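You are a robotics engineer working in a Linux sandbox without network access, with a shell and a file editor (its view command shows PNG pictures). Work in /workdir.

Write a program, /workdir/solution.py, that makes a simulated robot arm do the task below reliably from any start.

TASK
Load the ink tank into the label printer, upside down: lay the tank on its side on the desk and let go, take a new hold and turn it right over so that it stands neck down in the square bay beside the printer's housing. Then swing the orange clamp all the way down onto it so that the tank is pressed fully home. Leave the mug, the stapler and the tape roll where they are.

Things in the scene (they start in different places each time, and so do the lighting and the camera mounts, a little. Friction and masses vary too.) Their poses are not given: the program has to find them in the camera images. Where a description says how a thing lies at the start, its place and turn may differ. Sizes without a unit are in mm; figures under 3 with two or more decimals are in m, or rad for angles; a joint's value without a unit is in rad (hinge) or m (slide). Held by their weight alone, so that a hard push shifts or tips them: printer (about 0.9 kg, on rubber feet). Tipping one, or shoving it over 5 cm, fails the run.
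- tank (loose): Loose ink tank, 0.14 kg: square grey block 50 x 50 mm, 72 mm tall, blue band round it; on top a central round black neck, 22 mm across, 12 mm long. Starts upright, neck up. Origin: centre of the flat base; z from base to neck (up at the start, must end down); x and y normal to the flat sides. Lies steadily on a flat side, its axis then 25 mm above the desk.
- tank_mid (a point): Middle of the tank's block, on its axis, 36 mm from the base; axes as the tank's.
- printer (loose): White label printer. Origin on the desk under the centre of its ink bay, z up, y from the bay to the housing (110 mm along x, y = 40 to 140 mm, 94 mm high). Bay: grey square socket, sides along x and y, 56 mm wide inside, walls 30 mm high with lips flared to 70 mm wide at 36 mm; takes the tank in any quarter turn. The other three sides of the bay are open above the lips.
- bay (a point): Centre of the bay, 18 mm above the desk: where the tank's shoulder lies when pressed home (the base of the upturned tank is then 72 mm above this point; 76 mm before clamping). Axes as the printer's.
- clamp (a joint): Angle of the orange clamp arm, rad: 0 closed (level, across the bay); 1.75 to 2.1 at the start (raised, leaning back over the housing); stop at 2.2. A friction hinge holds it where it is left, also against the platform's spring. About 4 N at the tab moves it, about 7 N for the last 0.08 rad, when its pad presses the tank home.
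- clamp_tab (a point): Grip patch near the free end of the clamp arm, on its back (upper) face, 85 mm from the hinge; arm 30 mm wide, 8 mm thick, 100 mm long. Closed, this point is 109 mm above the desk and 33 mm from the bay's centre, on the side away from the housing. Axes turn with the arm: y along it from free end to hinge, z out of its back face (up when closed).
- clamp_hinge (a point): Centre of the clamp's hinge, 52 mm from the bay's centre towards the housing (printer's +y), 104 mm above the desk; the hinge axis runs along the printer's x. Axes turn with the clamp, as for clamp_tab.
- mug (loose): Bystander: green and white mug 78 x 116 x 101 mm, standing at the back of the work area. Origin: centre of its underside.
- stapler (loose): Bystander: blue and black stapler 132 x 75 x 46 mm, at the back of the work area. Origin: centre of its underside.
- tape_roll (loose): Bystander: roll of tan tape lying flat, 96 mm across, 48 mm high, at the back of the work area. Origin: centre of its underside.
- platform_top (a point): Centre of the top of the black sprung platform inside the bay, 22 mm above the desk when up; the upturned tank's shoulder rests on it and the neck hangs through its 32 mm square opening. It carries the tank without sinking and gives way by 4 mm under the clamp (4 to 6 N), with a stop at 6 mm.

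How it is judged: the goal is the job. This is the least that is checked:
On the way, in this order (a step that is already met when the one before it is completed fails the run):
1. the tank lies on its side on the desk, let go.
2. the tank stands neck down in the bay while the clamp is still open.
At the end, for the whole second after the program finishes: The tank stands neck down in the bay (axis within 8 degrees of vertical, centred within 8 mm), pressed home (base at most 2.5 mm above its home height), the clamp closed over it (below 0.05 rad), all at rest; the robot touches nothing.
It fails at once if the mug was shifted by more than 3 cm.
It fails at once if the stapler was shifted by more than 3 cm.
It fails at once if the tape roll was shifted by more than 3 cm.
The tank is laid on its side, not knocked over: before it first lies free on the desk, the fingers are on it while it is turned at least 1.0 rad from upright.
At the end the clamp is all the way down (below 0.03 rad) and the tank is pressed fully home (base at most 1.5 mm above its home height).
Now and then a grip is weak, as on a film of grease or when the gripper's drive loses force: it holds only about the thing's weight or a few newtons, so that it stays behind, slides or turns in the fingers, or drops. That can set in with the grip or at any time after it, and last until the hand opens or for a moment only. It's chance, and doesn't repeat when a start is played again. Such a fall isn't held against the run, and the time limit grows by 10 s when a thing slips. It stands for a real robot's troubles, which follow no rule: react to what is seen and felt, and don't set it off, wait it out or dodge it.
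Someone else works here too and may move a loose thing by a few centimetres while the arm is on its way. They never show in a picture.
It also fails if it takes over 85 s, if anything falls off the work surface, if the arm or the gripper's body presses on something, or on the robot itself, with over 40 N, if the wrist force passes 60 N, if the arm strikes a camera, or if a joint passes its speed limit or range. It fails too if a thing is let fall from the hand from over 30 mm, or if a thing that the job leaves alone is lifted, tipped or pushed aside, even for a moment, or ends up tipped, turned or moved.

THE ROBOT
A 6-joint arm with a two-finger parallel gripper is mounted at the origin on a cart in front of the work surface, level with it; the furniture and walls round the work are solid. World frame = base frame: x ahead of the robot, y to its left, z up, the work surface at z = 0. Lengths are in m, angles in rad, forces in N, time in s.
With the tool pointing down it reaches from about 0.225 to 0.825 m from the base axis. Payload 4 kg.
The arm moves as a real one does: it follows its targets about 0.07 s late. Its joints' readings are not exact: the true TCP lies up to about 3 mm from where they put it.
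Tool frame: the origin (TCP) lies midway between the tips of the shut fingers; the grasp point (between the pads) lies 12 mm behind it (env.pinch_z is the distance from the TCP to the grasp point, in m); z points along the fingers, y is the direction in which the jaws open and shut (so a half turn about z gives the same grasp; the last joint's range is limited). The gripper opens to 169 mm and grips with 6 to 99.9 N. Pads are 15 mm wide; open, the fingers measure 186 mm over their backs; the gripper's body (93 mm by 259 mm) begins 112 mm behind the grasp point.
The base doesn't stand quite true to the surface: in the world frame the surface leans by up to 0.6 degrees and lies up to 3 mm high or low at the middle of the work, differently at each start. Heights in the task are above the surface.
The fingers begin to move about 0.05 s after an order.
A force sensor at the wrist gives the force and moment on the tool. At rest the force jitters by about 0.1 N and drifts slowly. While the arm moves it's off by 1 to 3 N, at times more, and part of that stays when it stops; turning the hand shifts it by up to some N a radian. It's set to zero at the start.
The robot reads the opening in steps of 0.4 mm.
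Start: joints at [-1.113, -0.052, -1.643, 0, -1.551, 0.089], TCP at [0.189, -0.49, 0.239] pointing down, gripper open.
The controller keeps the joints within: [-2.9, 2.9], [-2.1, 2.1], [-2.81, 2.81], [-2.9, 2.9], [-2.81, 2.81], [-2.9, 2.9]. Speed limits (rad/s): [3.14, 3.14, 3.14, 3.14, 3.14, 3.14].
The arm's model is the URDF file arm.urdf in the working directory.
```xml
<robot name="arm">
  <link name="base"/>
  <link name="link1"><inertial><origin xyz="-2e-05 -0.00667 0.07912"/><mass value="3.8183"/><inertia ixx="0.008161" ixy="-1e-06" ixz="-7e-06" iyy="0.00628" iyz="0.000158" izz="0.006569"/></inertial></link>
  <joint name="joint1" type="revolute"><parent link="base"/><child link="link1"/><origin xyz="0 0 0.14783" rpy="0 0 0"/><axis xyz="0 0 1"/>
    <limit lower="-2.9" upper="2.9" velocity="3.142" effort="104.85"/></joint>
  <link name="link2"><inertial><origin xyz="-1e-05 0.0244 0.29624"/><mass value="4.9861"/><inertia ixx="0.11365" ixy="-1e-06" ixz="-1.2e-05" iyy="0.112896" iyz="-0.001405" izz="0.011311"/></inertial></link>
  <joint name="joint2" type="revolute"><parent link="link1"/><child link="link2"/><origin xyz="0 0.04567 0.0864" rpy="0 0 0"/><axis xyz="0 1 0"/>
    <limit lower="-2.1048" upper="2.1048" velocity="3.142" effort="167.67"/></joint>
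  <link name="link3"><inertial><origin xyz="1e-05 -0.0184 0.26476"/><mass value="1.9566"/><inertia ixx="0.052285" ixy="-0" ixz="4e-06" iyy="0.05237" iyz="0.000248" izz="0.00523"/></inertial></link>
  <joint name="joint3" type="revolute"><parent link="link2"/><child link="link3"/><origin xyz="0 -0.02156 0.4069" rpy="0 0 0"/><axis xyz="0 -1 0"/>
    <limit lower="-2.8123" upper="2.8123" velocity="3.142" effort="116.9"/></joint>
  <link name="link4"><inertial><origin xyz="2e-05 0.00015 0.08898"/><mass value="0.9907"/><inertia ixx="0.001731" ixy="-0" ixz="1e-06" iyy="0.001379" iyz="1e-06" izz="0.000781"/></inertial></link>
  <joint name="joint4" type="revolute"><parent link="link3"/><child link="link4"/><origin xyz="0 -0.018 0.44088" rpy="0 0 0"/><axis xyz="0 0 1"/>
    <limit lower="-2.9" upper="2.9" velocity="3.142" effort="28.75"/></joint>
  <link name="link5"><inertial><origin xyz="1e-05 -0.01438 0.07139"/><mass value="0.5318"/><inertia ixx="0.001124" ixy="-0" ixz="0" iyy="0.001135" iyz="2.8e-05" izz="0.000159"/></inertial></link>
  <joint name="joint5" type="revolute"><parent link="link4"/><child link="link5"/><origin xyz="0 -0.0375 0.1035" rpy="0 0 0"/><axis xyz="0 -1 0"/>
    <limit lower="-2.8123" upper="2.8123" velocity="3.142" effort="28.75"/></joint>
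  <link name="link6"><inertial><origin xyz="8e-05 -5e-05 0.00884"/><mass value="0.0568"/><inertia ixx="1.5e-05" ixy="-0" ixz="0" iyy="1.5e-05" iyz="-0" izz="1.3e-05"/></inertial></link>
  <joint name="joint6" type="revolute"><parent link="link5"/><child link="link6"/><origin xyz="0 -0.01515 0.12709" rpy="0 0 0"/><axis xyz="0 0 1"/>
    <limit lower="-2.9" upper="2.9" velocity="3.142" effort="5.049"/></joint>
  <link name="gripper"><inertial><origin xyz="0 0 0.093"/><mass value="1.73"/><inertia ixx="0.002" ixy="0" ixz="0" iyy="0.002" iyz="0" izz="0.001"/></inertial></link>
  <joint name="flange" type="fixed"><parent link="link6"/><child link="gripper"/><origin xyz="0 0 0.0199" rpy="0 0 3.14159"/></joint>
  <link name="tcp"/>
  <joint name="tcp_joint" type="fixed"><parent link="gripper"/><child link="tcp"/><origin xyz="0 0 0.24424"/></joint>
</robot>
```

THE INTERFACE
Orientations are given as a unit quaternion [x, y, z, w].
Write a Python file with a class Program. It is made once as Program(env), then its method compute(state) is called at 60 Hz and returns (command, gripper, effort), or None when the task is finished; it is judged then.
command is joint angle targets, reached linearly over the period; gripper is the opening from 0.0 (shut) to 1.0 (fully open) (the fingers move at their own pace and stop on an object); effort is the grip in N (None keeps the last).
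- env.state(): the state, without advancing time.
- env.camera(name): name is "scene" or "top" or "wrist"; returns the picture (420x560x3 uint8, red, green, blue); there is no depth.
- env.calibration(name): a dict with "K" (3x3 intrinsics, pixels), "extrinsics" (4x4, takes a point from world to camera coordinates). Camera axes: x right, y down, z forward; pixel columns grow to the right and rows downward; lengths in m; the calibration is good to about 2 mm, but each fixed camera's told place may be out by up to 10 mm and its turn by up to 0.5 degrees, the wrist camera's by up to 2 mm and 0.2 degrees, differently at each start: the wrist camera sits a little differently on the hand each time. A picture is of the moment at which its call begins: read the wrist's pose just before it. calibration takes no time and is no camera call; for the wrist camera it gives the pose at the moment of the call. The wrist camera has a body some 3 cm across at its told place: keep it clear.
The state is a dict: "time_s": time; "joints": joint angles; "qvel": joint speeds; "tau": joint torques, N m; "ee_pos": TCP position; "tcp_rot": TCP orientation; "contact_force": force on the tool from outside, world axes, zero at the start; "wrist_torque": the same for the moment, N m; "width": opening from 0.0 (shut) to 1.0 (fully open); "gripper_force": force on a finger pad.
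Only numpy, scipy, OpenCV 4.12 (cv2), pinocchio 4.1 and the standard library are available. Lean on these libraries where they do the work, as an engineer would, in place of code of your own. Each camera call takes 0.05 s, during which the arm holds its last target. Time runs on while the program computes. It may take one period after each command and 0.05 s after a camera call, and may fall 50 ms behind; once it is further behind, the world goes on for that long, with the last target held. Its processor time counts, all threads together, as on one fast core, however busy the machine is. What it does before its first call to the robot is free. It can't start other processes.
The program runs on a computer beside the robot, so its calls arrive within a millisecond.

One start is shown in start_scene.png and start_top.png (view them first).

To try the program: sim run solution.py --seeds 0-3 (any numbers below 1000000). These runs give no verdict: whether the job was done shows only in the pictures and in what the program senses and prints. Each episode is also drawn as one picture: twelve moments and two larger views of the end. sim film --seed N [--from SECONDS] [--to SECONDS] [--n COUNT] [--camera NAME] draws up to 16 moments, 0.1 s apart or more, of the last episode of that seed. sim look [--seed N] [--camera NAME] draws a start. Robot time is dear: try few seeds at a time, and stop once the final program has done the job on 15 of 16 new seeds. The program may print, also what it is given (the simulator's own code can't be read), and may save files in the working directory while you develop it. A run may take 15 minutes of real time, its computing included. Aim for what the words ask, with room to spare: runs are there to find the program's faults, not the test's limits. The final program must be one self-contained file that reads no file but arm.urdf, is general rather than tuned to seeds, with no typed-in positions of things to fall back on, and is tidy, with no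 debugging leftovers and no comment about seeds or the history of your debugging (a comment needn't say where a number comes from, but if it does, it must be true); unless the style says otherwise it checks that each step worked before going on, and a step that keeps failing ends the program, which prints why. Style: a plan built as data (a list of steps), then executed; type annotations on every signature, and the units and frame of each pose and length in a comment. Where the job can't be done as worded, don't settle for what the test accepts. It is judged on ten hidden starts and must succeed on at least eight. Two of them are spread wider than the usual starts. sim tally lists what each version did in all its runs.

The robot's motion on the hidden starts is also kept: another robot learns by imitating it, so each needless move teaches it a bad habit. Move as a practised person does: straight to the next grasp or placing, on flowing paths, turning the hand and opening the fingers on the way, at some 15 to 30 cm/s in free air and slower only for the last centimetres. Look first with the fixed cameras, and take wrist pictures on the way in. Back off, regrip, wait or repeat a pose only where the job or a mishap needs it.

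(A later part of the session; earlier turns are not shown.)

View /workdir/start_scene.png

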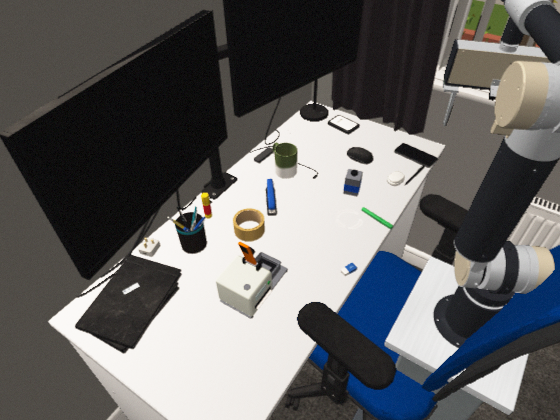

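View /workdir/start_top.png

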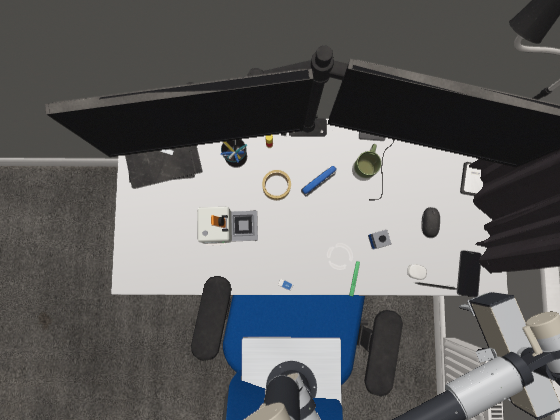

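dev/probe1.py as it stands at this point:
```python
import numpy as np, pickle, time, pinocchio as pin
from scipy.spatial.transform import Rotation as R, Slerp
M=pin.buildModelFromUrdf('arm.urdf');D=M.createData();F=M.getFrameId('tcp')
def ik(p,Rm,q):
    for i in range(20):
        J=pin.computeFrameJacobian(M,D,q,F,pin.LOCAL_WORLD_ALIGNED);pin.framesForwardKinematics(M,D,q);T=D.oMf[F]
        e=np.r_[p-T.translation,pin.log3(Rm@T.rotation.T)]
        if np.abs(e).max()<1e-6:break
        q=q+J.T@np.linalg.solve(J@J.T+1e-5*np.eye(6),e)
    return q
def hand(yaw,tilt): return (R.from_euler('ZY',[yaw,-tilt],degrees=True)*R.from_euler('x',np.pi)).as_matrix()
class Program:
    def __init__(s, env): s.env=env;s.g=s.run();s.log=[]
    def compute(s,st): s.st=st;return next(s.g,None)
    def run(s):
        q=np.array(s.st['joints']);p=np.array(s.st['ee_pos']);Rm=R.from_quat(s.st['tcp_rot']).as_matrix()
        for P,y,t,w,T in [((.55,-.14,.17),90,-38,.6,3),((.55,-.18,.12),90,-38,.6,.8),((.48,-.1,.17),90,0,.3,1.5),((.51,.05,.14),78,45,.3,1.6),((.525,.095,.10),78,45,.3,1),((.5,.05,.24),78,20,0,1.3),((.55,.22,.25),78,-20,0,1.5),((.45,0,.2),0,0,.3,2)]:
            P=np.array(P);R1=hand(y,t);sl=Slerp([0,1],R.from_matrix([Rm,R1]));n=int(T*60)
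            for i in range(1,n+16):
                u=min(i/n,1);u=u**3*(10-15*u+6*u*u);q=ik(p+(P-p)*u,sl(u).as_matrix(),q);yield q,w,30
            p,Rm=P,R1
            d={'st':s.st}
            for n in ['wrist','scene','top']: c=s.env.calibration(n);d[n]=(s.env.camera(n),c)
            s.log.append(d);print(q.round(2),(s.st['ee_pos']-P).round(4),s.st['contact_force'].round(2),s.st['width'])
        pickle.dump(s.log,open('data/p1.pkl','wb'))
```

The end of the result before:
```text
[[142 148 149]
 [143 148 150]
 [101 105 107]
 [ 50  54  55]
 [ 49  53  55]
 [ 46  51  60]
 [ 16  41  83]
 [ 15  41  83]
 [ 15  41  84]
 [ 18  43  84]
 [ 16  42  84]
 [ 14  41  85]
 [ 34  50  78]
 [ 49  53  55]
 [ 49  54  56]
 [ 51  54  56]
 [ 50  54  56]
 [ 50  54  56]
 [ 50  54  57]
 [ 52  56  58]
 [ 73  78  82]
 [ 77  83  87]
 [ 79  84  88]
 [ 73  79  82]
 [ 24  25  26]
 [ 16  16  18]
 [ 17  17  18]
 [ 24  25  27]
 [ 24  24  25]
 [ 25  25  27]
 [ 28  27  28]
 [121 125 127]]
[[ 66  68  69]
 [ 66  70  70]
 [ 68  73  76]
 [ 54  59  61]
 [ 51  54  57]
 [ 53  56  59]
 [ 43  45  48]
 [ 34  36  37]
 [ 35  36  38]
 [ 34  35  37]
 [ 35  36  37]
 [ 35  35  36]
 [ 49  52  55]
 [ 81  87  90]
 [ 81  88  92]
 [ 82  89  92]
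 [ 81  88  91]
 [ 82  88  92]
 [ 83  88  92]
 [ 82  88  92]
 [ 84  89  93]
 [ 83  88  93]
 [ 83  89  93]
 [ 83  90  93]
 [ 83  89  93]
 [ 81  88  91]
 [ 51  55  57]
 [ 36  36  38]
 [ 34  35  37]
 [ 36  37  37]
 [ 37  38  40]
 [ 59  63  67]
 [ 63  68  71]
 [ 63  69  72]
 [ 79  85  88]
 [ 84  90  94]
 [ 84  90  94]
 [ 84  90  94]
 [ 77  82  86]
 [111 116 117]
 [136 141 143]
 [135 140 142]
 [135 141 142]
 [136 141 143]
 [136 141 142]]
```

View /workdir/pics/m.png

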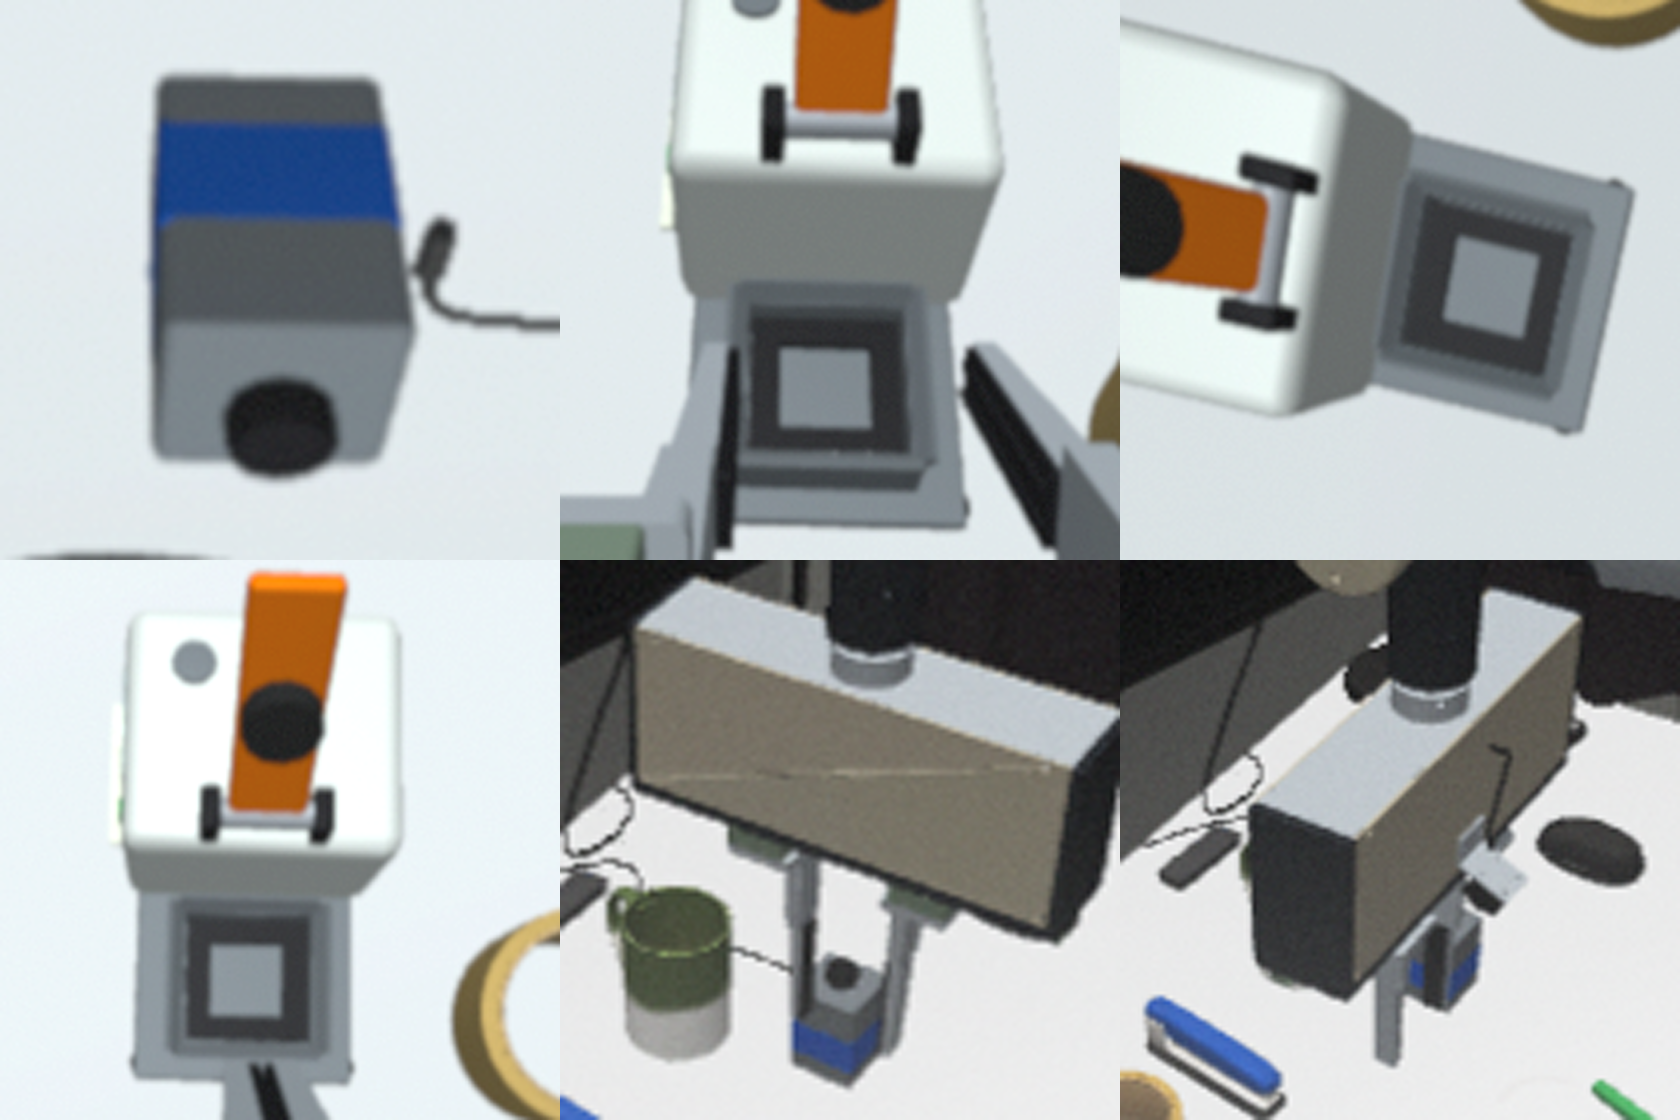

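```bash
cd /workdir; cat > dev/a_geom.py <<'E'
"""Load the ink tank into the label printer neck down, and close the clamp over it.

The tank is turned over in two quarter turns about the jaw axis: it is taken with the hand leaning
one way, laid down with the hand leaning the other way, and taken anew after the open hand has
swung back. The shut fingers then push the clamp along its arc. PLAN, at the end, lists the steps.

Units: m, rad, N and s, unless a comment says px. A Pose is a 4x4 matrix. Frames:
  world    the robot's base: x ahead, y left, z up, the desk near z = 0
  hand     the tool's axes (z along the fingers, y along the jaws, x towards the wrist camera),
           with the origin at the grasp point
  tank     origin in the middle of the block, z towards the neck
  printer  origin on the desk under the bay, y towards the housing, z up
  clamp    origin in the hinge, y from the free end to the hinge, z out of the back face
"""
from __future__ import annotations

from collections import Counter, deque
from collections.abc import Callable, Generator, Iterable, Sequence
from itertools import product
from typing import Any, NamedTuple

import cv2
import numpy as np
import pinocchio as pin
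from scipy import ndimage
from scipy.interpolate import BPoly
from scipy.optimize import least_squares

cv2.setNumThreads(1)

Array = np.ndarray
Pose = np.ndarray
Vector = Sequence[float] | np.ndarray
Action = Generator[None, None, Any]  # yields once per control period

X, Y, Z = np.eye(3)
QUARTER = np.pi / 2
PERIOD = 1 / 60  # s


class StepFailed(Exception):
    """A step did not work; the message says what was seen or felt."""


# ---------------------------------------------------------------------------------- geometry

def shift(offset: Vector) -> Pose:
    """Translation by offset (m)."""
    pose = np.eye(4)
    pose[:3, 3] = offset
    return pose


def turn(rotvec: Vector) -> Pose:
    """Rotation by a rotation vector (rad)."""
    pose = np.eye(4)
    pose[:3, :3] = pin.exp3(np.asarray(rotvec, float))
    return pose


def placed(pose: Pose, position: Vector) -> Pose:
    """The orientation of pose at another position (m, in the frame that pose is given in)."""
    return shift(position - pose[:3, 3]) @ pose


def apply(pose: Pose, points: Array) -> Array:
    """Points (m) taken from the pose's own frame to the frame it is given in."""
    return points @ pose[:3, :3].T + pose[:3, 3]


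def relative(frame: Pose, pose: Pose) -> Pose:
    """The pose as seen from frame, both being given in one common frame."""
    return np.linalg.solve(frame, pose)


def distance(a: Pose, b: Pose) -> float:
    """Distance (m) between two poses."""
    return float(np.linalg.norm(a[:3, 3] - b[:3, 3]))


def angle(a: Pose, b: Pose) -> float:
    """Angle (rad) between two poses."""
    return float(np.linalg.norm(pin.log3(a[:3, :3].T @ b[:3, :3])))


def between(a: Pose, b: Pose, share: float) -> Pose:
    """The pose a share of the straight way from a to b."""
    turned = a @ turn(share * pin.log3(a[:3, :3].T @ b[:3, :3]))
    return shift(share * (b[:3, 3] - a[:3, 3])) @ turned


def azimuth(direction: Vector) -> float:
    """Angle (rad) of a world direction about the vertical, from world x."""
    return float(np.arctan2(direction[1], direction[0]))


def hand_pose(position: Vector, heading: float, tilt: float) -> Pose:
    """Hand in the world (m) with level jaws and its camera side facing the azimuth heading (rad).

    The fingers point down, and towards that heading by tilt (rad).
    """
    return shift(position) @ turn(heading * Z) @ turn(-tilt * Y) @ turn(np.pi * X)


# ------------------------------------------------------------------------------------ shapes

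WHITE, GREY, BLACK, BLUE, ORANGE, HIDDEN = range(6)  # paints; the first three by falling brightness


class Shape(NamedTuple):
    """A union of painted boxes."""

    poses: Array   # (n, 4, 4) each box's centre in the shape's frame, m
    halves: Array  # (n, 3) half sizes, m
    paints: Array  # (n,)

    def at(self, pose: Pose) -> Shape:
        """This shape in the frame that pose is given in."""
        return Shape(pose @ self.poses, self.halves, self.paints)

    def local(self, points: Array) -> Array:
        """Points (k, 3; m, shape's frame) in the frame of every box, as (n, 3, k)."""
        return self.poses[:, :3, :3].transpose(0, 2, 1) @ (points.T - self.poses[:, :3, 3:])

    def gap(self, points: Array) -> Array:
        """Distance (m) of each point (m, shape's frame) from the shape; negative inside."""
        beyond = np.abs(self.local(points)) - self.halves[..., None]
        outside = np.linalg.norm(np.maximum(beyond, 0), axis=1)
        return (outside + np.minimum(beyond.max(1), 0)).min(0)

    def cast(self, eye: Array, targets: Array) -> tuple[Array, Array]:
        """First hits of rays from eye to targets (m, shape's frame): share of the way, and paint.

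        A ray that hits nothing is taken to end on the white desk.
        """
        start = self.local(eye[None]).astype(np.float32)
        pace = 1 / (self.local(targets).astype(np.float32) - start + 1e-12)
        middle, spread = -start * pace, np.abs(pace) * self.halves[..., None].astype(np.float32)
        enter, leave = (middle - spread).max(1), (middle + spread).min(1)
        enter[(enter > leave) | (enter < 0)] = np.inf
        first = enter.min(0)
        return first, np.where(np.isfinite(first), self.paints[enter.argmin(0)], WHITE)

    def edges(self, spacing: float) -> tuple[Array, Array]:
        """Points (m, shape's frame) spacing (m) apart on all edges, and their boxes' axes.

        Of the three axes given for each point, the first runs along the edge.
        """
        order = np.array([[0, 1, 2], [1, 2, 0], [2, 0, 1]]).repeat(4, 0)
        axes = self.poses[:, :3, :3].transpose(0, 2, 1)[:, order].reshape(-1, 3, 3)
        signs = np.tile([[1, 1, 1], [1, 1, -1], [1, -1, 1], [1, -1, -1]], (3, 1))
        ends = (self.halves[:, order] * signs).reshape(-1, 3)
        counts = np.ceil(2 * ends[:, 0] / spacing).astype(int)
        edge = np.arange(len(counts)).repeat(counts)
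        rank = np.arange(len(edge)) - (counts.cumsum() - counts)[edge]
        offsets = ends[edge]
        offsets[:, 0] *= (2 * rank + 1) / counts[edge] - 1
        points = self.poses[edge // 12, :3, 3] + np.einsum("ki,kij->kj", offsets, axes[edge])
        return points, axes[edge]


def box(low: Vector, high: Vector, paint: int = HIDDEN) -> Shape:
    """One box between two corners (m, shape's frame)."""
    low, high = np.array(low), np.array(high)
    return Shape(shift((low + high) / 2)[None], np.abs(high - low)[None] / 2, np.array([paint]))


def union(*shapes: Shape) -> Shape:
    """Shapes in one common frame, joined."""
    return Shape(*(np.concatenate(field) for field in zip(*shapes)))


def ring(shape: Shape, count: int, step: float) -> Shape:
    """Copies of a shape, each turned by a further step (rad) about z."""
    return union(*(shape.at(turn(k * step * Z)) for k in range(count)))


def peg(radius: float, bottom: float, top: float, paint: int = HIDDEN) -> Shape:
    """An eight-sided stand-in for a cylinder on the z axis (m)."""
    flat, side = 0.975 * radius, 0.404 * radius
    return ring(box((-flat, -side, bottom), (flat, side, top), paint), 4, QUARTER / 2)


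TANK_WIDTH = 0.050   # m
TANK_HALF = 0.036    # m, from the tank's middle to its base or its shoulder
NECK_END = 0.048     # m, from the tank's middle to the end of its neck
TANK_BEVEL = 0.002   # m, radius of the block's edges
TANK = union(        # m, tank frame
    box((-0.025, -0.025, -TANK_HALF), (0.025, 0.025, TANK_HALF), GREY),
    box((-0.0252, -0.0252, -0.022), (0.0252, 0.0252, 0.006), BLUE),
    peg(0.011, TANK_HALF, NECK_END, BLACK))

LIP_TOP = 0.036       # m, printer z
PLATFORM_TOP = 0.022  # m, printer z
HOUSING = box((-0.055, 0.040, 0.002), (0.055, 0.140, 0.094))  # m, printer frame
PRINTER = union(      # m, printer frame
    HOUSING,
    box((-0.046, -0.046, 0.001), (0.046, 0.044, 0.004), GREY),                   # base plate
    ring(box((-0.031, 0.028, 0.004), (0.031, 0.031, 0.030), GREY), 4, QUARTER),  # bay walls
    ring(box((-0.035, 0, -0.002), (0.035, 0.0092, 0), GREY)                      # flared lips
         .at(shift((0, 0.028, 0.030)) @ turn(0.709 * X)), 4, QUARTER),
    ring(box((-0.027, 0.016, 0.019), (0.027, 0.027, PLATFORM_TOP), BLACK), 4, QUARTER),
    box((-0.024, 0.043, 0.094), (-0.018, 0.061, 0.112), BLACK),                  # hinge cheeks
    box((0.018, 0.043, 0.094), (0.024, 0.061, 0.112), BLACK))

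HINGE = np.array([0, 0.052, 0.104])  # m, printer frame
CLAMP_LENGTH = 0.100                 # m, from the hinge
CLAMP_TAB = 0.085                    # m, from the hinge
CLAMP_BACK = 0.005                   # m, clamp z of the back face
CLAMP_RAISED = (1.75, 2.1)           # rad, range of the clamp's angle at the start
CLAMP = union(                       # m, clamp frame
    box((-0.015, -CLAMP_LENGTH, -0.003), (0.015, -0.005, CLAMP_BACK), ORANGE),
    peg(0.013, -0.014, -0.003, BLACK).at(shift((0, -0.052, 0))))


def clamp_pose(printer: Pose, opening: float) -> Pose:
    """The clamp, raised by opening (rad), in the frame that the printer's pose is given in."""
    return printer @ shift(HINGE) @ turn(-opening * X)


def hand_shape(opening: float) -> Shape:
    """Gripper and wrist (m, hand frame) with the pads opening (m) apart."""
    pad = opening / 2
    finger = union(box((-0.009, pad, -0.030), (0.009, pad + 0.010, 0.012)),
                   box((-0.013, pad, -0.100), (0.013, pad + 0.016, -0.030)),
                   box((-0.022, pad, -0.112), (0.022, pad + 0.070, -0.094)))
    return union(ring(finger, 2, np.pi),
                 box((-0.047, -0.130, -0.215), (0.047, 0.130, -0.112)),
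                 box((-0.050, -0.050, -0.435), (0.050, 0.050, -0.215)))


E
cat > dev/b_vis.py <<'E'
# ------------------------------------------------------------------------------------ vision

WORK_AREA = np.array([[0.30, -0.50], [0.80, 0.45]])  # m, world x and y: the desk within reach
GOOD_MATCH = 0.78  # least agreement between a shape and a picture that counts as seeing it


class View:
    """One picture with its calibration, in which known shapes are found and fitted."""

    def __init__(self, picture: Array, calibration: dict[str, Any], hand: Shape) -> None:
        """The hand (m, world) is what hides a part of the picture."""
        extrinsics = np.asarray(calibration["extrinsics"])
        self.projection = np.asarray(calibration["K"]) @ extrinsics[:3]  # world m to px
        self.eye = np.linalg.inv(extrinsics)[:3, 3]                      # m, world
        self.hand = hand
        self.picture = picture.astype(np.float32)
        xs, ys = np.meshgrid(*np.linspace(*WORK_AREA, 30).T)
        desk = self.colours(np.dstack([xs, ys, 0 * xs])).reshape(-1, 3)
        desk = desk[np.isfinite(desk[:, 0])]
        self.picture /= np.percentile(desk, 85, axis=0).astype(np.float32) + 1 if len(desk) else 255

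    def pixels(self, points: Array) -> Array:
        """Where points (m, world) appear, in px."""
        image = points @ self.projection[:, :3].T + self.projection[:, 3]
        return image[..., :2] / np.maximum(image[..., 2:], 1e-3)

    def sample(self, pixels: Array) -> Array:
        """Colours on a grid of pixels (px), the desk being 1; NaN outside the picture."""
        return cv2.remap(self.picture, pixels.astype(np.float32), None, cv2.INTER_LINEAR,
                         borderValue=(np.nan,) * 3)

    def colours(self, points: Array) -> Array:
        """Colours seen towards a grid of points (m, world)."""
        return self.sample(self.pixels(points))

    @staticmethod
    def likeness(colours: Array) -> Array:
        """How much (0 to 1) each colour looks like each visible paint."""
        red, green, blue = np.moveaxis(colours, -1, 0)
        tint = (blue - red) / (blue + red + 0.1)
        plain = np.clip((0.3 - np.abs(tint)) / 0.15, 0, 1)
        light, dark = np.clip((green - 0.72) / 0.14, 0, 1), np.clip((0.37 - green) / 0.12, 0, 1)
        orange = (1 - plain) * (tint < 0) * np.clip((0.75 - green / (red + 0.01)) / 0.1, 0, 1)
        grey = (1 - light) * np.clip((green - 0.2) / 0.12, 0, 1)
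        return np.stack([plain * light, plain * grey, plain * dark, (1 - plain) * (tint > 0), orange], -1)

    def blobs(self, paint: int, height: float) -> list[Array]:
        """Centres (m, world) of the patches of a paint at a height (m), the largest first."""
        cell = 0.004  # m
        xs, ys = np.meshgrid(*(np.arange(low, high, cell) for low, high in WORK_AREA.T))
        mask = self.likeness(self.colours(np.dstack([xs, ys, 0 * xs + height])))[..., paint] > 0.5
        _, _, stats, centres = cv2.connectedComponentsWithStats(mask.astype(np.uint8))
        areas = stats[1:, cv2.CC_STAT_AREA]
        return [np.append(WORK_AREA[0] + cell * centres[1 + k], height)
                for k in np.argsort(-areas) if areas[k] >= 6]

    def search(self, shape: Shape, guesses: Sequence[Pose], reach: float,
               others: Sequence[Shape] = (), cell: float = 0.003) -> list[tuple[float, Pose]]:
        """Slide each guess across the line of sight by up to reach (m), in steps of cell (m).

        The guesses (world) share one position; others (world) may hide the shape. Returns each
        guess's agreement with the picture (0 to 1) and its pose (world), the best first.
        """
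        centre = guesses[0][:3, 3]
        across = np.linalg.svd((centre - self.eye)[None])[2][1:]
        size = np.linalg.norm(np.abs(shape.poses[:, :3, 3]) + shape.halves, axis=1)
        half, slack = int(size[shape.paints != HIDDEN].max() / cell) + 4, int(reach / cell)
        steps = cell * np.arange(-half - slack, half + slack + 1)
        screen = centre + np.dstack(np.meshgrid(steps, steps, indexing="ij")) @ across
        seen = self.likeness(self.colours(screen)).astype(np.float32)
        cover = union(self.hand, *others).cast(self.eye, screen.reshape(-1, 3))[0]
        unseen = np.isnan(seen[..., 0]) | (cover.reshape(seen.shape[:2]) < 1)
        seen[unseen] = 0.65
        side = 2 * half + 1
        window = screen[slack:slack + side, slack:slack + side].reshape(-1, 3)
        results = []
        for guess in guesses:
            paints = shape.at(guess).cast(self.eye, window)[1].reshape(side, side)
            drawn = (paints != WHITE) & (paints != HIDDEN)
            paints[cv2.dilate(drawn.astype(np.uint8), np.ones((5, 5))) == 0] = HIDDEN
            areas = np.bincount(paints.ravel(), minlength=HIDDEN)[:HIDDEN]
            weights = np.sqrt(areas) * [0.5, 1, 1, 1, 1]  # the background is not always white
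            scores = sum(cv2.matchTemplate(seen[..., paint], np.float32(paints == paint), cv2.TM_CCORR)
                         * weights[paint] / areas[paint] for paint in np.flatnonzero(areas))
            best = np.array(np.unravel_index(scores.argmax(), scores.shape))
            results.append((float(scores.max() / weights.sum()),
                            shift(cell * (best - slack) @ across) @ guess))
        return sorted(results, key=lambda result: -result[0])

    def at_height(self, pose: Pose, height: float) -> Pose:
        """A pose (world) moved along its line of sight to a height (m, world z)."""
        ray = pose[:3, 3] - self.eye
        return placed(pose, self.eye + ray * (height - self.eye[2]) / ray[2])

    def outline(self, shape: Shape, others: Sequence[Shape], bevel: float) -> tuple[Array, Array, Array]:
        """The visible borders between paints of a shape (world) with edges of radius bevel (m).

        Returns points (m, world), normals in the picture, and the colour change along each normal.
        """
        points, axes = shape.edges(0.006)
        sideways = np.cross(axes[:, 0], points - self.eye)
        sideways /= np.linalg.norm(sideways, axis=1, keepdims=True)
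        scene = union(shape, self.hand, *(other._replace(paints=0 * other.paints + HIDDEN)
                                          for other in others))
        visible = scene.cast(self.eye, points)[0] > 1 - 0.0005 / np.linalg.norm(points[0] - self.eye)
        points, axes, sideways = points[visible], axes[visible], sideways[visible]
        before, after = (scene.cast(self.eye, points + step * sideways)[1] for step in (-5e-4, 5e-4))
        strongest = np.maximum(before, after)
        contrasts = np.array([[0, 0, 0], [-0.3, -0.4, -0.3], [-0.3, -0.4, -0.3], [-1, 0, 1], [1, 0, -1],
                              [0, 0, 0]])
        change = contrasts[strongest] * np.sign(after - before)[:, None]
        rounding = bevel * (np.abs(np.einsum("kij,kj->ki", axes, sideways)).sum(1) - 1)
        points = points + sideways * (rounding * (1.0 * (before == WHITE) - (after == WHITE)))[:, None]
        along = self.pixels(points + 1e-3 * axes[:, 0]) - self.pixels(points)
        normals = along[:, ::-1] * [1, -1] / np.linalg.norm(along, axis=1, keepdims=True)
        aside = self.pixels(points + 1e-3 * sideways) - self.pixels(points)
        normals *= np.sign((normals * aside).sum(1, keepdims=True))
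        keep = (before != after) & (strongest != HIDDEN)
        return points[keep], normals[keep], change[keep]

    def borders(self, points: Array, normals: Array, change: Array, reach: float) -> tuple[Array, Array]:
        """Which outline points (m, world) have their border within reach (px), and where (px)."""
        steps = np.arange(-reach - 1.5, reach + 1.6, 0.5)
        pixels = self.pixels(points)
        profile = np.einsum("ksc,kc->ks", self.sample(pixels[:, None] + steps[:, None] * normals[:, None]),
                            change)
        slope = np.nan_to_num(profile[:, 4:] - profile[:, :-4])
        left, middle, right = slope[:, :-2], slope[:, 1:-1], slope[:, 2:]
        peaks = (middle >= left) & (middle > right) & (middle > 0.05)
        merit = peaks * np.minimum(middle, 0.2) / (1 + (steps[3:-3] / reach) ** 2)
        offsets = steps[3:-3] + 0.25 * (right - left) / np.maximum(2 * middle - left - right, 1e-6)
        offset = np.take_along_axis(offsets, merit.argmax(1)[:, None], 1)
        return peaks.any(1), pixels + offset * normals

    def fit(self, shape: Shape, guess: Pose, spread: Vector, others: Sequence[Shape] = (),
            axes: Pose = np.eye(4), bevel: float = 0.0) -> tuple[float, Pose]:
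        """Refine a guess (world) by the shape's borders; returns agreement and pose (world).

        Spread is how far the guess may be out along (m) and about (rad) the given axes (world).
        """
        pivot = placed(axes, guess[:3, 3])
        local = relative(pivot, guess)
        freedom = np.diag(spread)[:, np.flatnonzero(spread)]

        def posed(values: Array) -> Pose:
            twist = freedom @ values
            return pivot @ shift(twist[:3]) @ turn(twist[3:]) @ local

        def misfit(values: Array, points: Array, normals: Array, targets: Array) -> Array:
            errors = ((self.pixels(apply(posed(values), points)) - targets) * normals).sum(1)  # px
            return np.append(errors / (1 + (errors / 0.6) ** 2) ** 0.35, values)

        values = np.zeros(freedom.shape[1])
        scale = np.linalg.norm(self.pixels(guess[:3, 3] + 0.001 * np.eye(3)) - self.pixels(guess[:3, 3]),
                               axis=1).max()  # px per mm
        for reach in (5 * scale, 2.5 * scale, 0):  # px
            pose = posed(values)
            points, normals, change = self.outline(shape.at(pose), others, bevel)
            if len(points) < 12:
                return 0.0, guess
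            found, targets = self.borders(points, normals, change, max(round(reach), 2))
            data = apply(np.linalg.inv(pose), points[found]), normals[found], targets[found]
            values = least_squares(misfit, values, args=data, method="lm", ftol=1e-3).x
        pose = posed(values)
        met = (np.abs(misfit(values, *data)[:-len(values)]) < 0.7).sum() / len(points)
        return 0.7 * self.search(shape, [pose], 0, others)[0][0] + 0.3 * met, pose


E
cat > dev/t1.py <<'E'
import sys,pickle,time,glob
exec(open('dev/a_geom.py').read()+open('dev/b_vis.py').read())
from scipy.spatial.transform import Rotation as R
np.set_printoptions(precision=4,suppress=True,linewidth=150)
def hp(st):
    T=np.eye(4);T[:3,:3]=R.from_quat(st['tcp_rot']).as_matrix();T[:3,3]=st['ee_pos'];return T@shift((0,0,-.0115))
def mk(d,n): return View(d[n][0],d[n][1],hand_shape(d['st']['width']*.169).at(hp(d['st'])))
def draw(v,shape,others=(),bevel=0,S=560):
    p,n,c=v.outline(shape,others,bevel);px=v.pixels(p);f,t=v.borders(p,n,c,2)
    c0=(px.min(0)+px.max(0))/2;w=np.ptp(px,axis=0).max()*1.3;k=S/w
    A=np.array([[k,0,S/2-k*c0[0]],[0,k,S/2-k*c0[1]]])
    I=cv2.warpAffine(np.clip(v.picture[...,::-1]*230,0,255).astype('uint8'),A,(S,S),flags=cv2.INTER_CUBIC)
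    for a,b,ff in zip(px,t,f):
        if ff: cv2.circle(I,tuple(int(round(x)) for x in A@[*b,1]),2,(0,255,0),-1)
        cv2.circle(I,tuple(int(round(x)) for x in A@[*a,1]),1,(0,0,255),-1)
    return I
def sheet(I,n=3,f='pics/m.png'):
    I=I+[0*I[0]]*(-len(I)%n);cv2.imwrite(f,np.vstack([np.hstack(I[i:i+n]) for i in range(0,len(I),n)]))
if __name__=='__main__':
  L=pickle.load(open('data/p1.pkl','rb'));d0=pickle.load(open(glob.glob('data/p0*')[0],'rb'));I=[]
  for d,n in [(d0,'top'),(d0,'scene'),(L[0],'wrist'),(L[1],'wrist')]:
    t=time.time();v=mk(d,n);t1=time.time()
    s,p=v.search(TANK,[shift((.55,-.23,.036))@turn(a*Z) for a in np.arange(6)*QUARTER/6],.05)[0];t2=time.time()
    s2,p=v.fit(TANK,v.at_height(p,.036),[.01,.01,.003*(n=='wrist'),0,0,.2],bevel=TANK_BEVEL)
    print(n,s,s2,p[:3,3],azimuth(p[:3,0]),t1-t,t2-t1,time.time()-t2);I.append(draw(v,TANK.at(p),bevel=TANK_BEVEL,S=420))
  for d,n in [(d0,'top'),(d0,'scene'),(L[2],'wrist'),(L[3],'wrist'),(L[4],'wrist'),(L[5],'wrist'),(L[7],'wrist')]:
    v=mk(d,n);t1=time.time()
    s,p=v.search(union(PRINTER,CLAMP.at(clamp_pose(np.eye(4),1.92))),[shift((.54,.11,0))@turn(a*Z) for a in np.arange(-3,4)*.15],.05,cell=.004)[0];t2=time.time()
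    p=v.at_height(p,0)
    s2,p=v.fit(PRINTER,p,[.01,.01,.003*(n=='wrist'),0,0,.2],[CLAMP.at(clamp_pose(p,1.92))]);t3=time.time()
    s3,c=v.fit(CLAMP,clamp_pose(p,2.0),[0,0,0,.2,0,0],[PRINTER.at(p)],p)
    print(n,round(s,2),round(s2,2),p[:3,3],round(azimuth(p[:3,0]),3),round(s3,2),round(angle(c,p),3),t2-t1,t3-t2);I.append(draw(v,union(PRINTER.at(p)),S=420))
  I.append(draw(v,CLAMP.at(c),S=420))
  sheet(I,4)
E
OMP_NUM_THREADS=1 python dev/t1.py
```

View /workdir/pics/m.png

```text
top 0.8331409739889098 0.8768205703432862 [ 0.5628 -0.2418  0.036 ] -0.046884013955848874 0.0059282779693603516 0.022172212600708008 0.0090484619140625
scene 0.8356635074858811 0.8804791983654684 [ 0.5478 -0.2415  0.036 ] -0.011676396816167667 0.002584218978881836 0.013256549835205078 0.0076787471771240234
wrist 0.8460192567050993 0.8960591504643359 [ 0.5592 -0.2504  0.0363] -0.04811701168878266 0.002712726593017578 0.012941360473632812 0.009077072143554688
wrist 0.8040519691542595 0.8515480750257075 [ 0.5597 -0.2498  0.0362] -0.03617970945184009 0.0020606517791748047 0.013439655303955078 0.009230613708496094
top 0.77 0.82 [0.5334 0.1024 0.    ] -0.247 0.8 2.016 0.0750577449798584 0.020603656768798828
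scene 0.69 0.81 [0.5197 0.0987 0.    ] -0.259 0.69 1.996 0.05753135681152344 0.017110824584960938
wrist 0.74 0.7 [ 0.5258  0.0997 -0.002 ] -0.237 0.45 2.0 0.05979323387145996 0.01958751678466797
wrist 0.76 0.72 [0.5287 0.1053 0.    ] -0.224 0.71 1.921 0.06523847579956055 0.017527103424072266
wrist 0.75 0.0 [0.5296 0.1017 0.    ] -0.15 0.59 1.989 0.07024812698364258 0.0017516613006591797
Traceback (most recent call last):
  File "/workdir/dev/t1.py", line 32, in <module>
    print(n,round(s,2),round(s2,2),p[:3,3],round(azimuth(p[:3,0]),3),round(s3,2),round(angle(c,p),3),t2-t1,t3-t2);I.append(draw(v,union(PRINTER.at(p)),S=420))
                                                                                                                           ~~~~^^^^^^^^^^^^^^^^^^^^^^^^^^^^^^
  File "/workdir/dev/t1.py", line 9, in draw
    p,n,c=v.outline(shape,others,bevel);px=v.pixels(p);f,t=v.borders(p,n,c,2)
                                                           ~~~~~~~~~^^^^^^^^^
  File "<string>", line 356, in borders
  File "<string>", line 260, in sample
cv2.error: OpenCV(4.12.0) /io/opencv/modules/imgproc/src/imgwarp.cpp:1703: error: (-215:Assertion failed) !_map1.empty() in function 'remap'
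```

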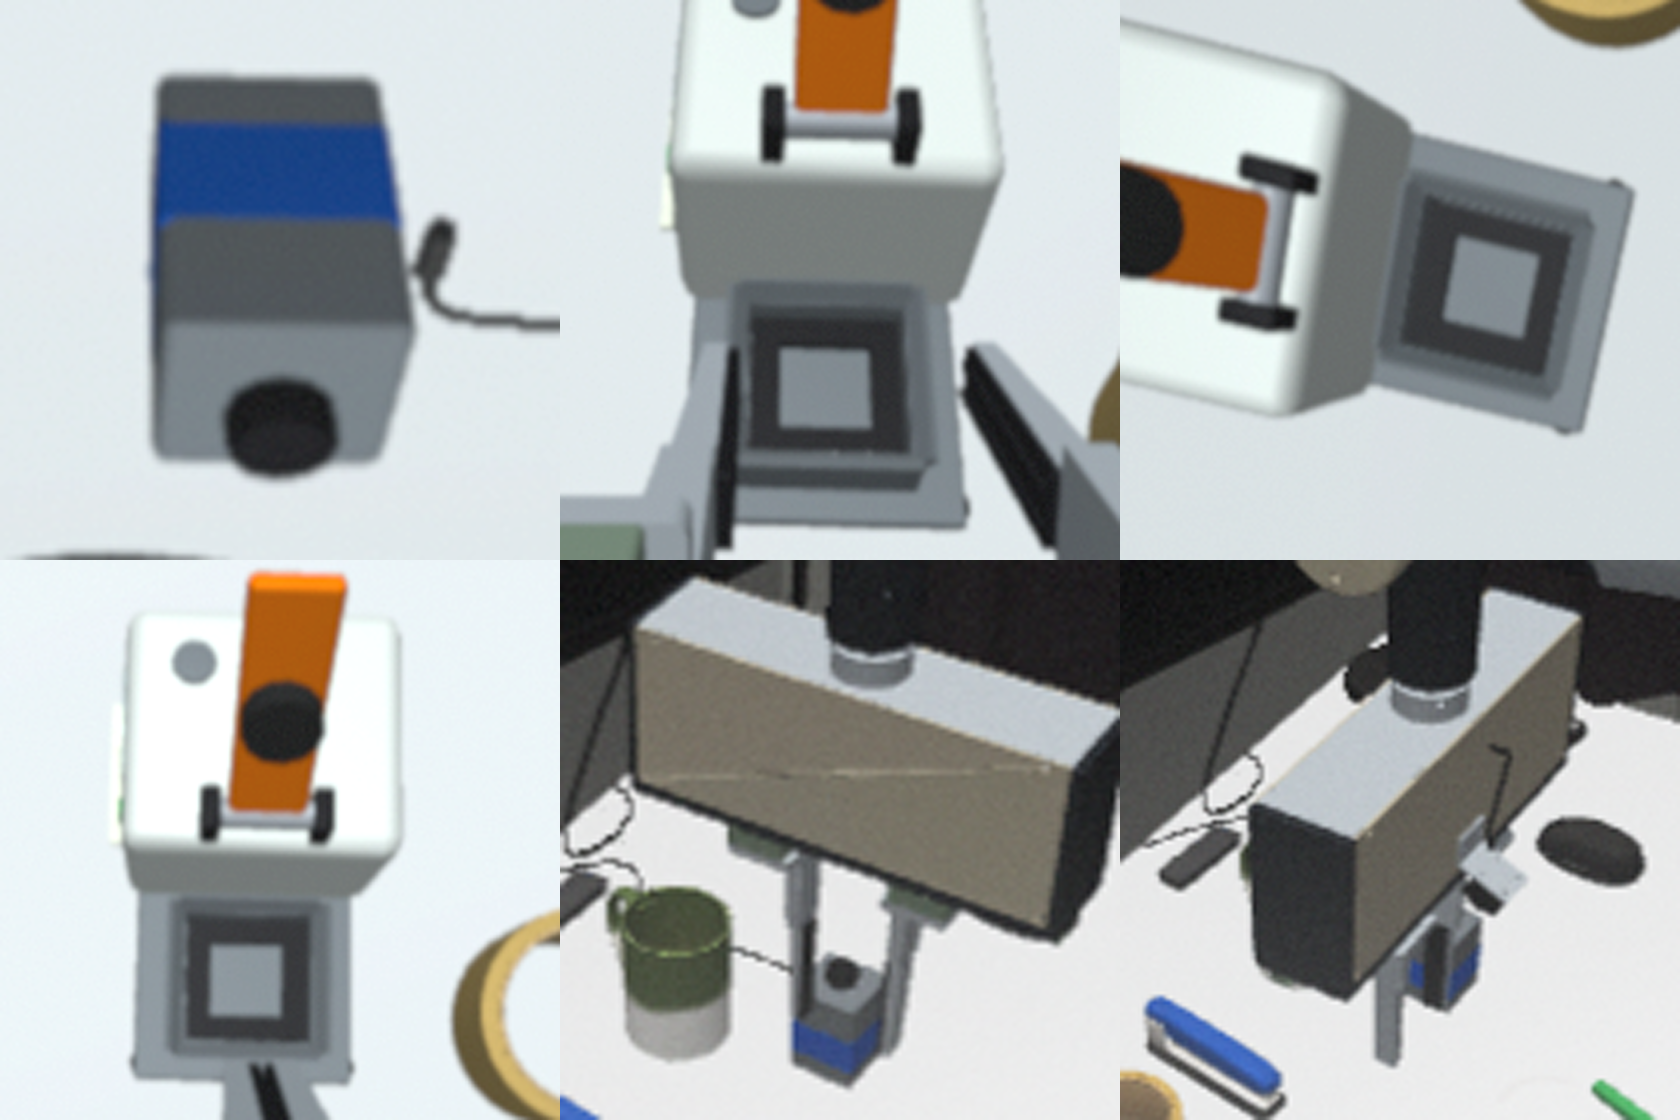

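```bash
cd /workdir; sed -i 's|^    HOUSING,$|    HOUSING,\n    box((-0.050, 0.045, 0.090), (0.050, 0.135, 0.0942), WHITE),                  # lid|' dev/a_geom.py; OMP_NUM_THREADS=1 python dev/t1.py
```

View /workdir/pics/m.png

```text
top 0.8331409739889098 0.8768205703432862 [ 0.5628 -0.2418  0.036 ] -0.046884013955848874 0.005563259124755859 0.021074295043945312 0.008604764938354492
scene 0.8356635074858811 0.8804791983654684 [ 0.5478 -0.2415  0.036 ] -0.011676396816167667 0.003096342086791992 0.013016939163208008 0.007274627685546875
wrist 0.8460192567050993 0.8960591504643359 [ 0.5592 -0.2504  0.0363] -0.04811701168878266 0.002343416213989258 0.012220621109008789 0.008753299713134766
wrist 0.8040519691542595 0.8515480750257075 [ 0.5597 -0.2498  0.0362] -0.03617970945184009 0.0022029876708984375 0.012659788131713867 0.008414506912231445
top 0.78 0.82 [0.5338 0.1022 0.    ] -0.265 0.82 2.013 0.07081103324890137 0.02240920066833496
scene 0.71 0.84 [0.5196 0.0984 0.    ] -0.255 0.7 2.0 0.04598069190979004 0.02118372917175293
wrist 0.74 0.67 [ 0.5258  0.0997 -0.002 ] -0.237 0.45 2.0 0.05726981163024902 0.024274826049804688
wrist 0.76 0.68 [0.5267 0.1052 0.0006] -0.238 0.79 1.91 0.056577205657958984 0.024373769760131836
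wrist 0.76 0.71 [ 0.5263  0.1005 -0.001 ] -0.233 0.8 2.083 0.04862213134765625 0.02569413185119629
wrist 0.79 0.78 [0.5252 0.0977 0.0026] -0.232 0.8 2.024 0.061577558517456055 0.024980783462524414
wrist 0.85 0.82 [ 0.5235  0.099  -0.0011] -0.244 0.83 2.063 0.05742955207824707 0.02560257911682129
```

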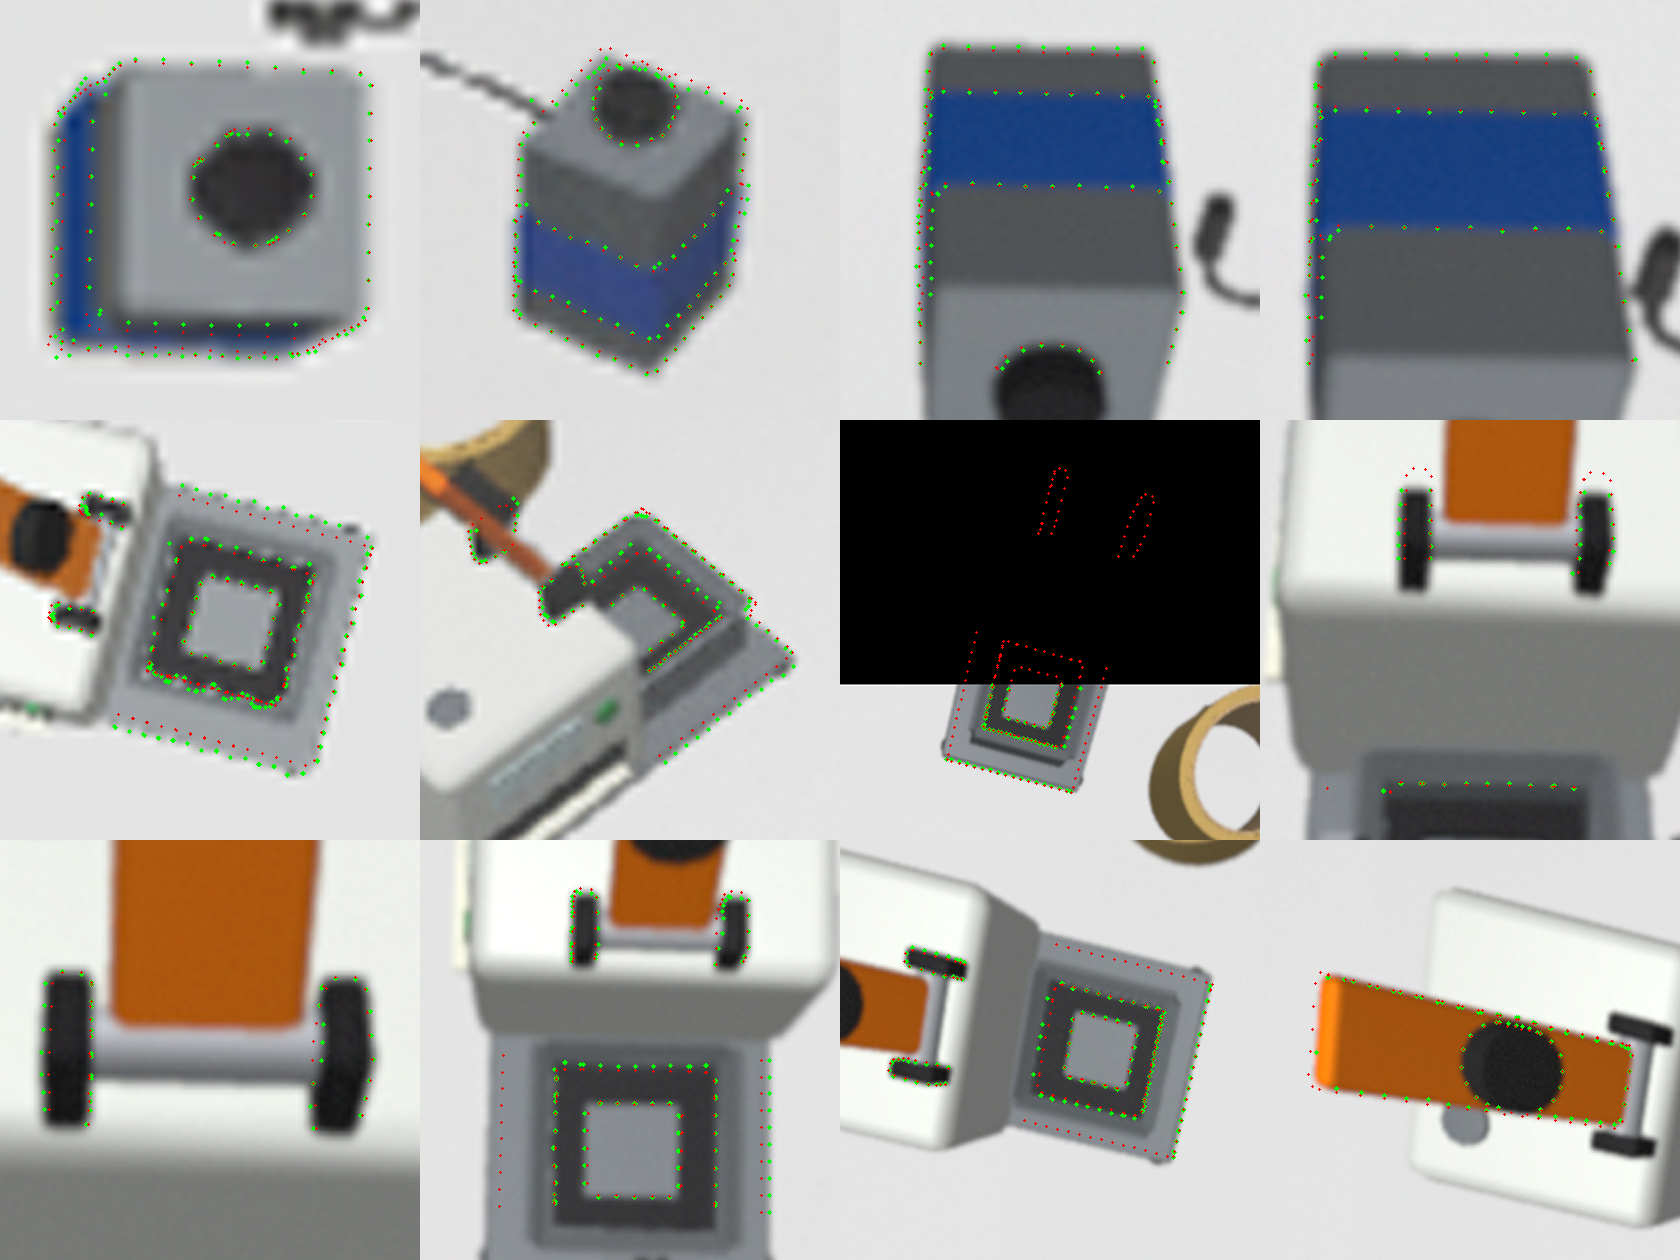

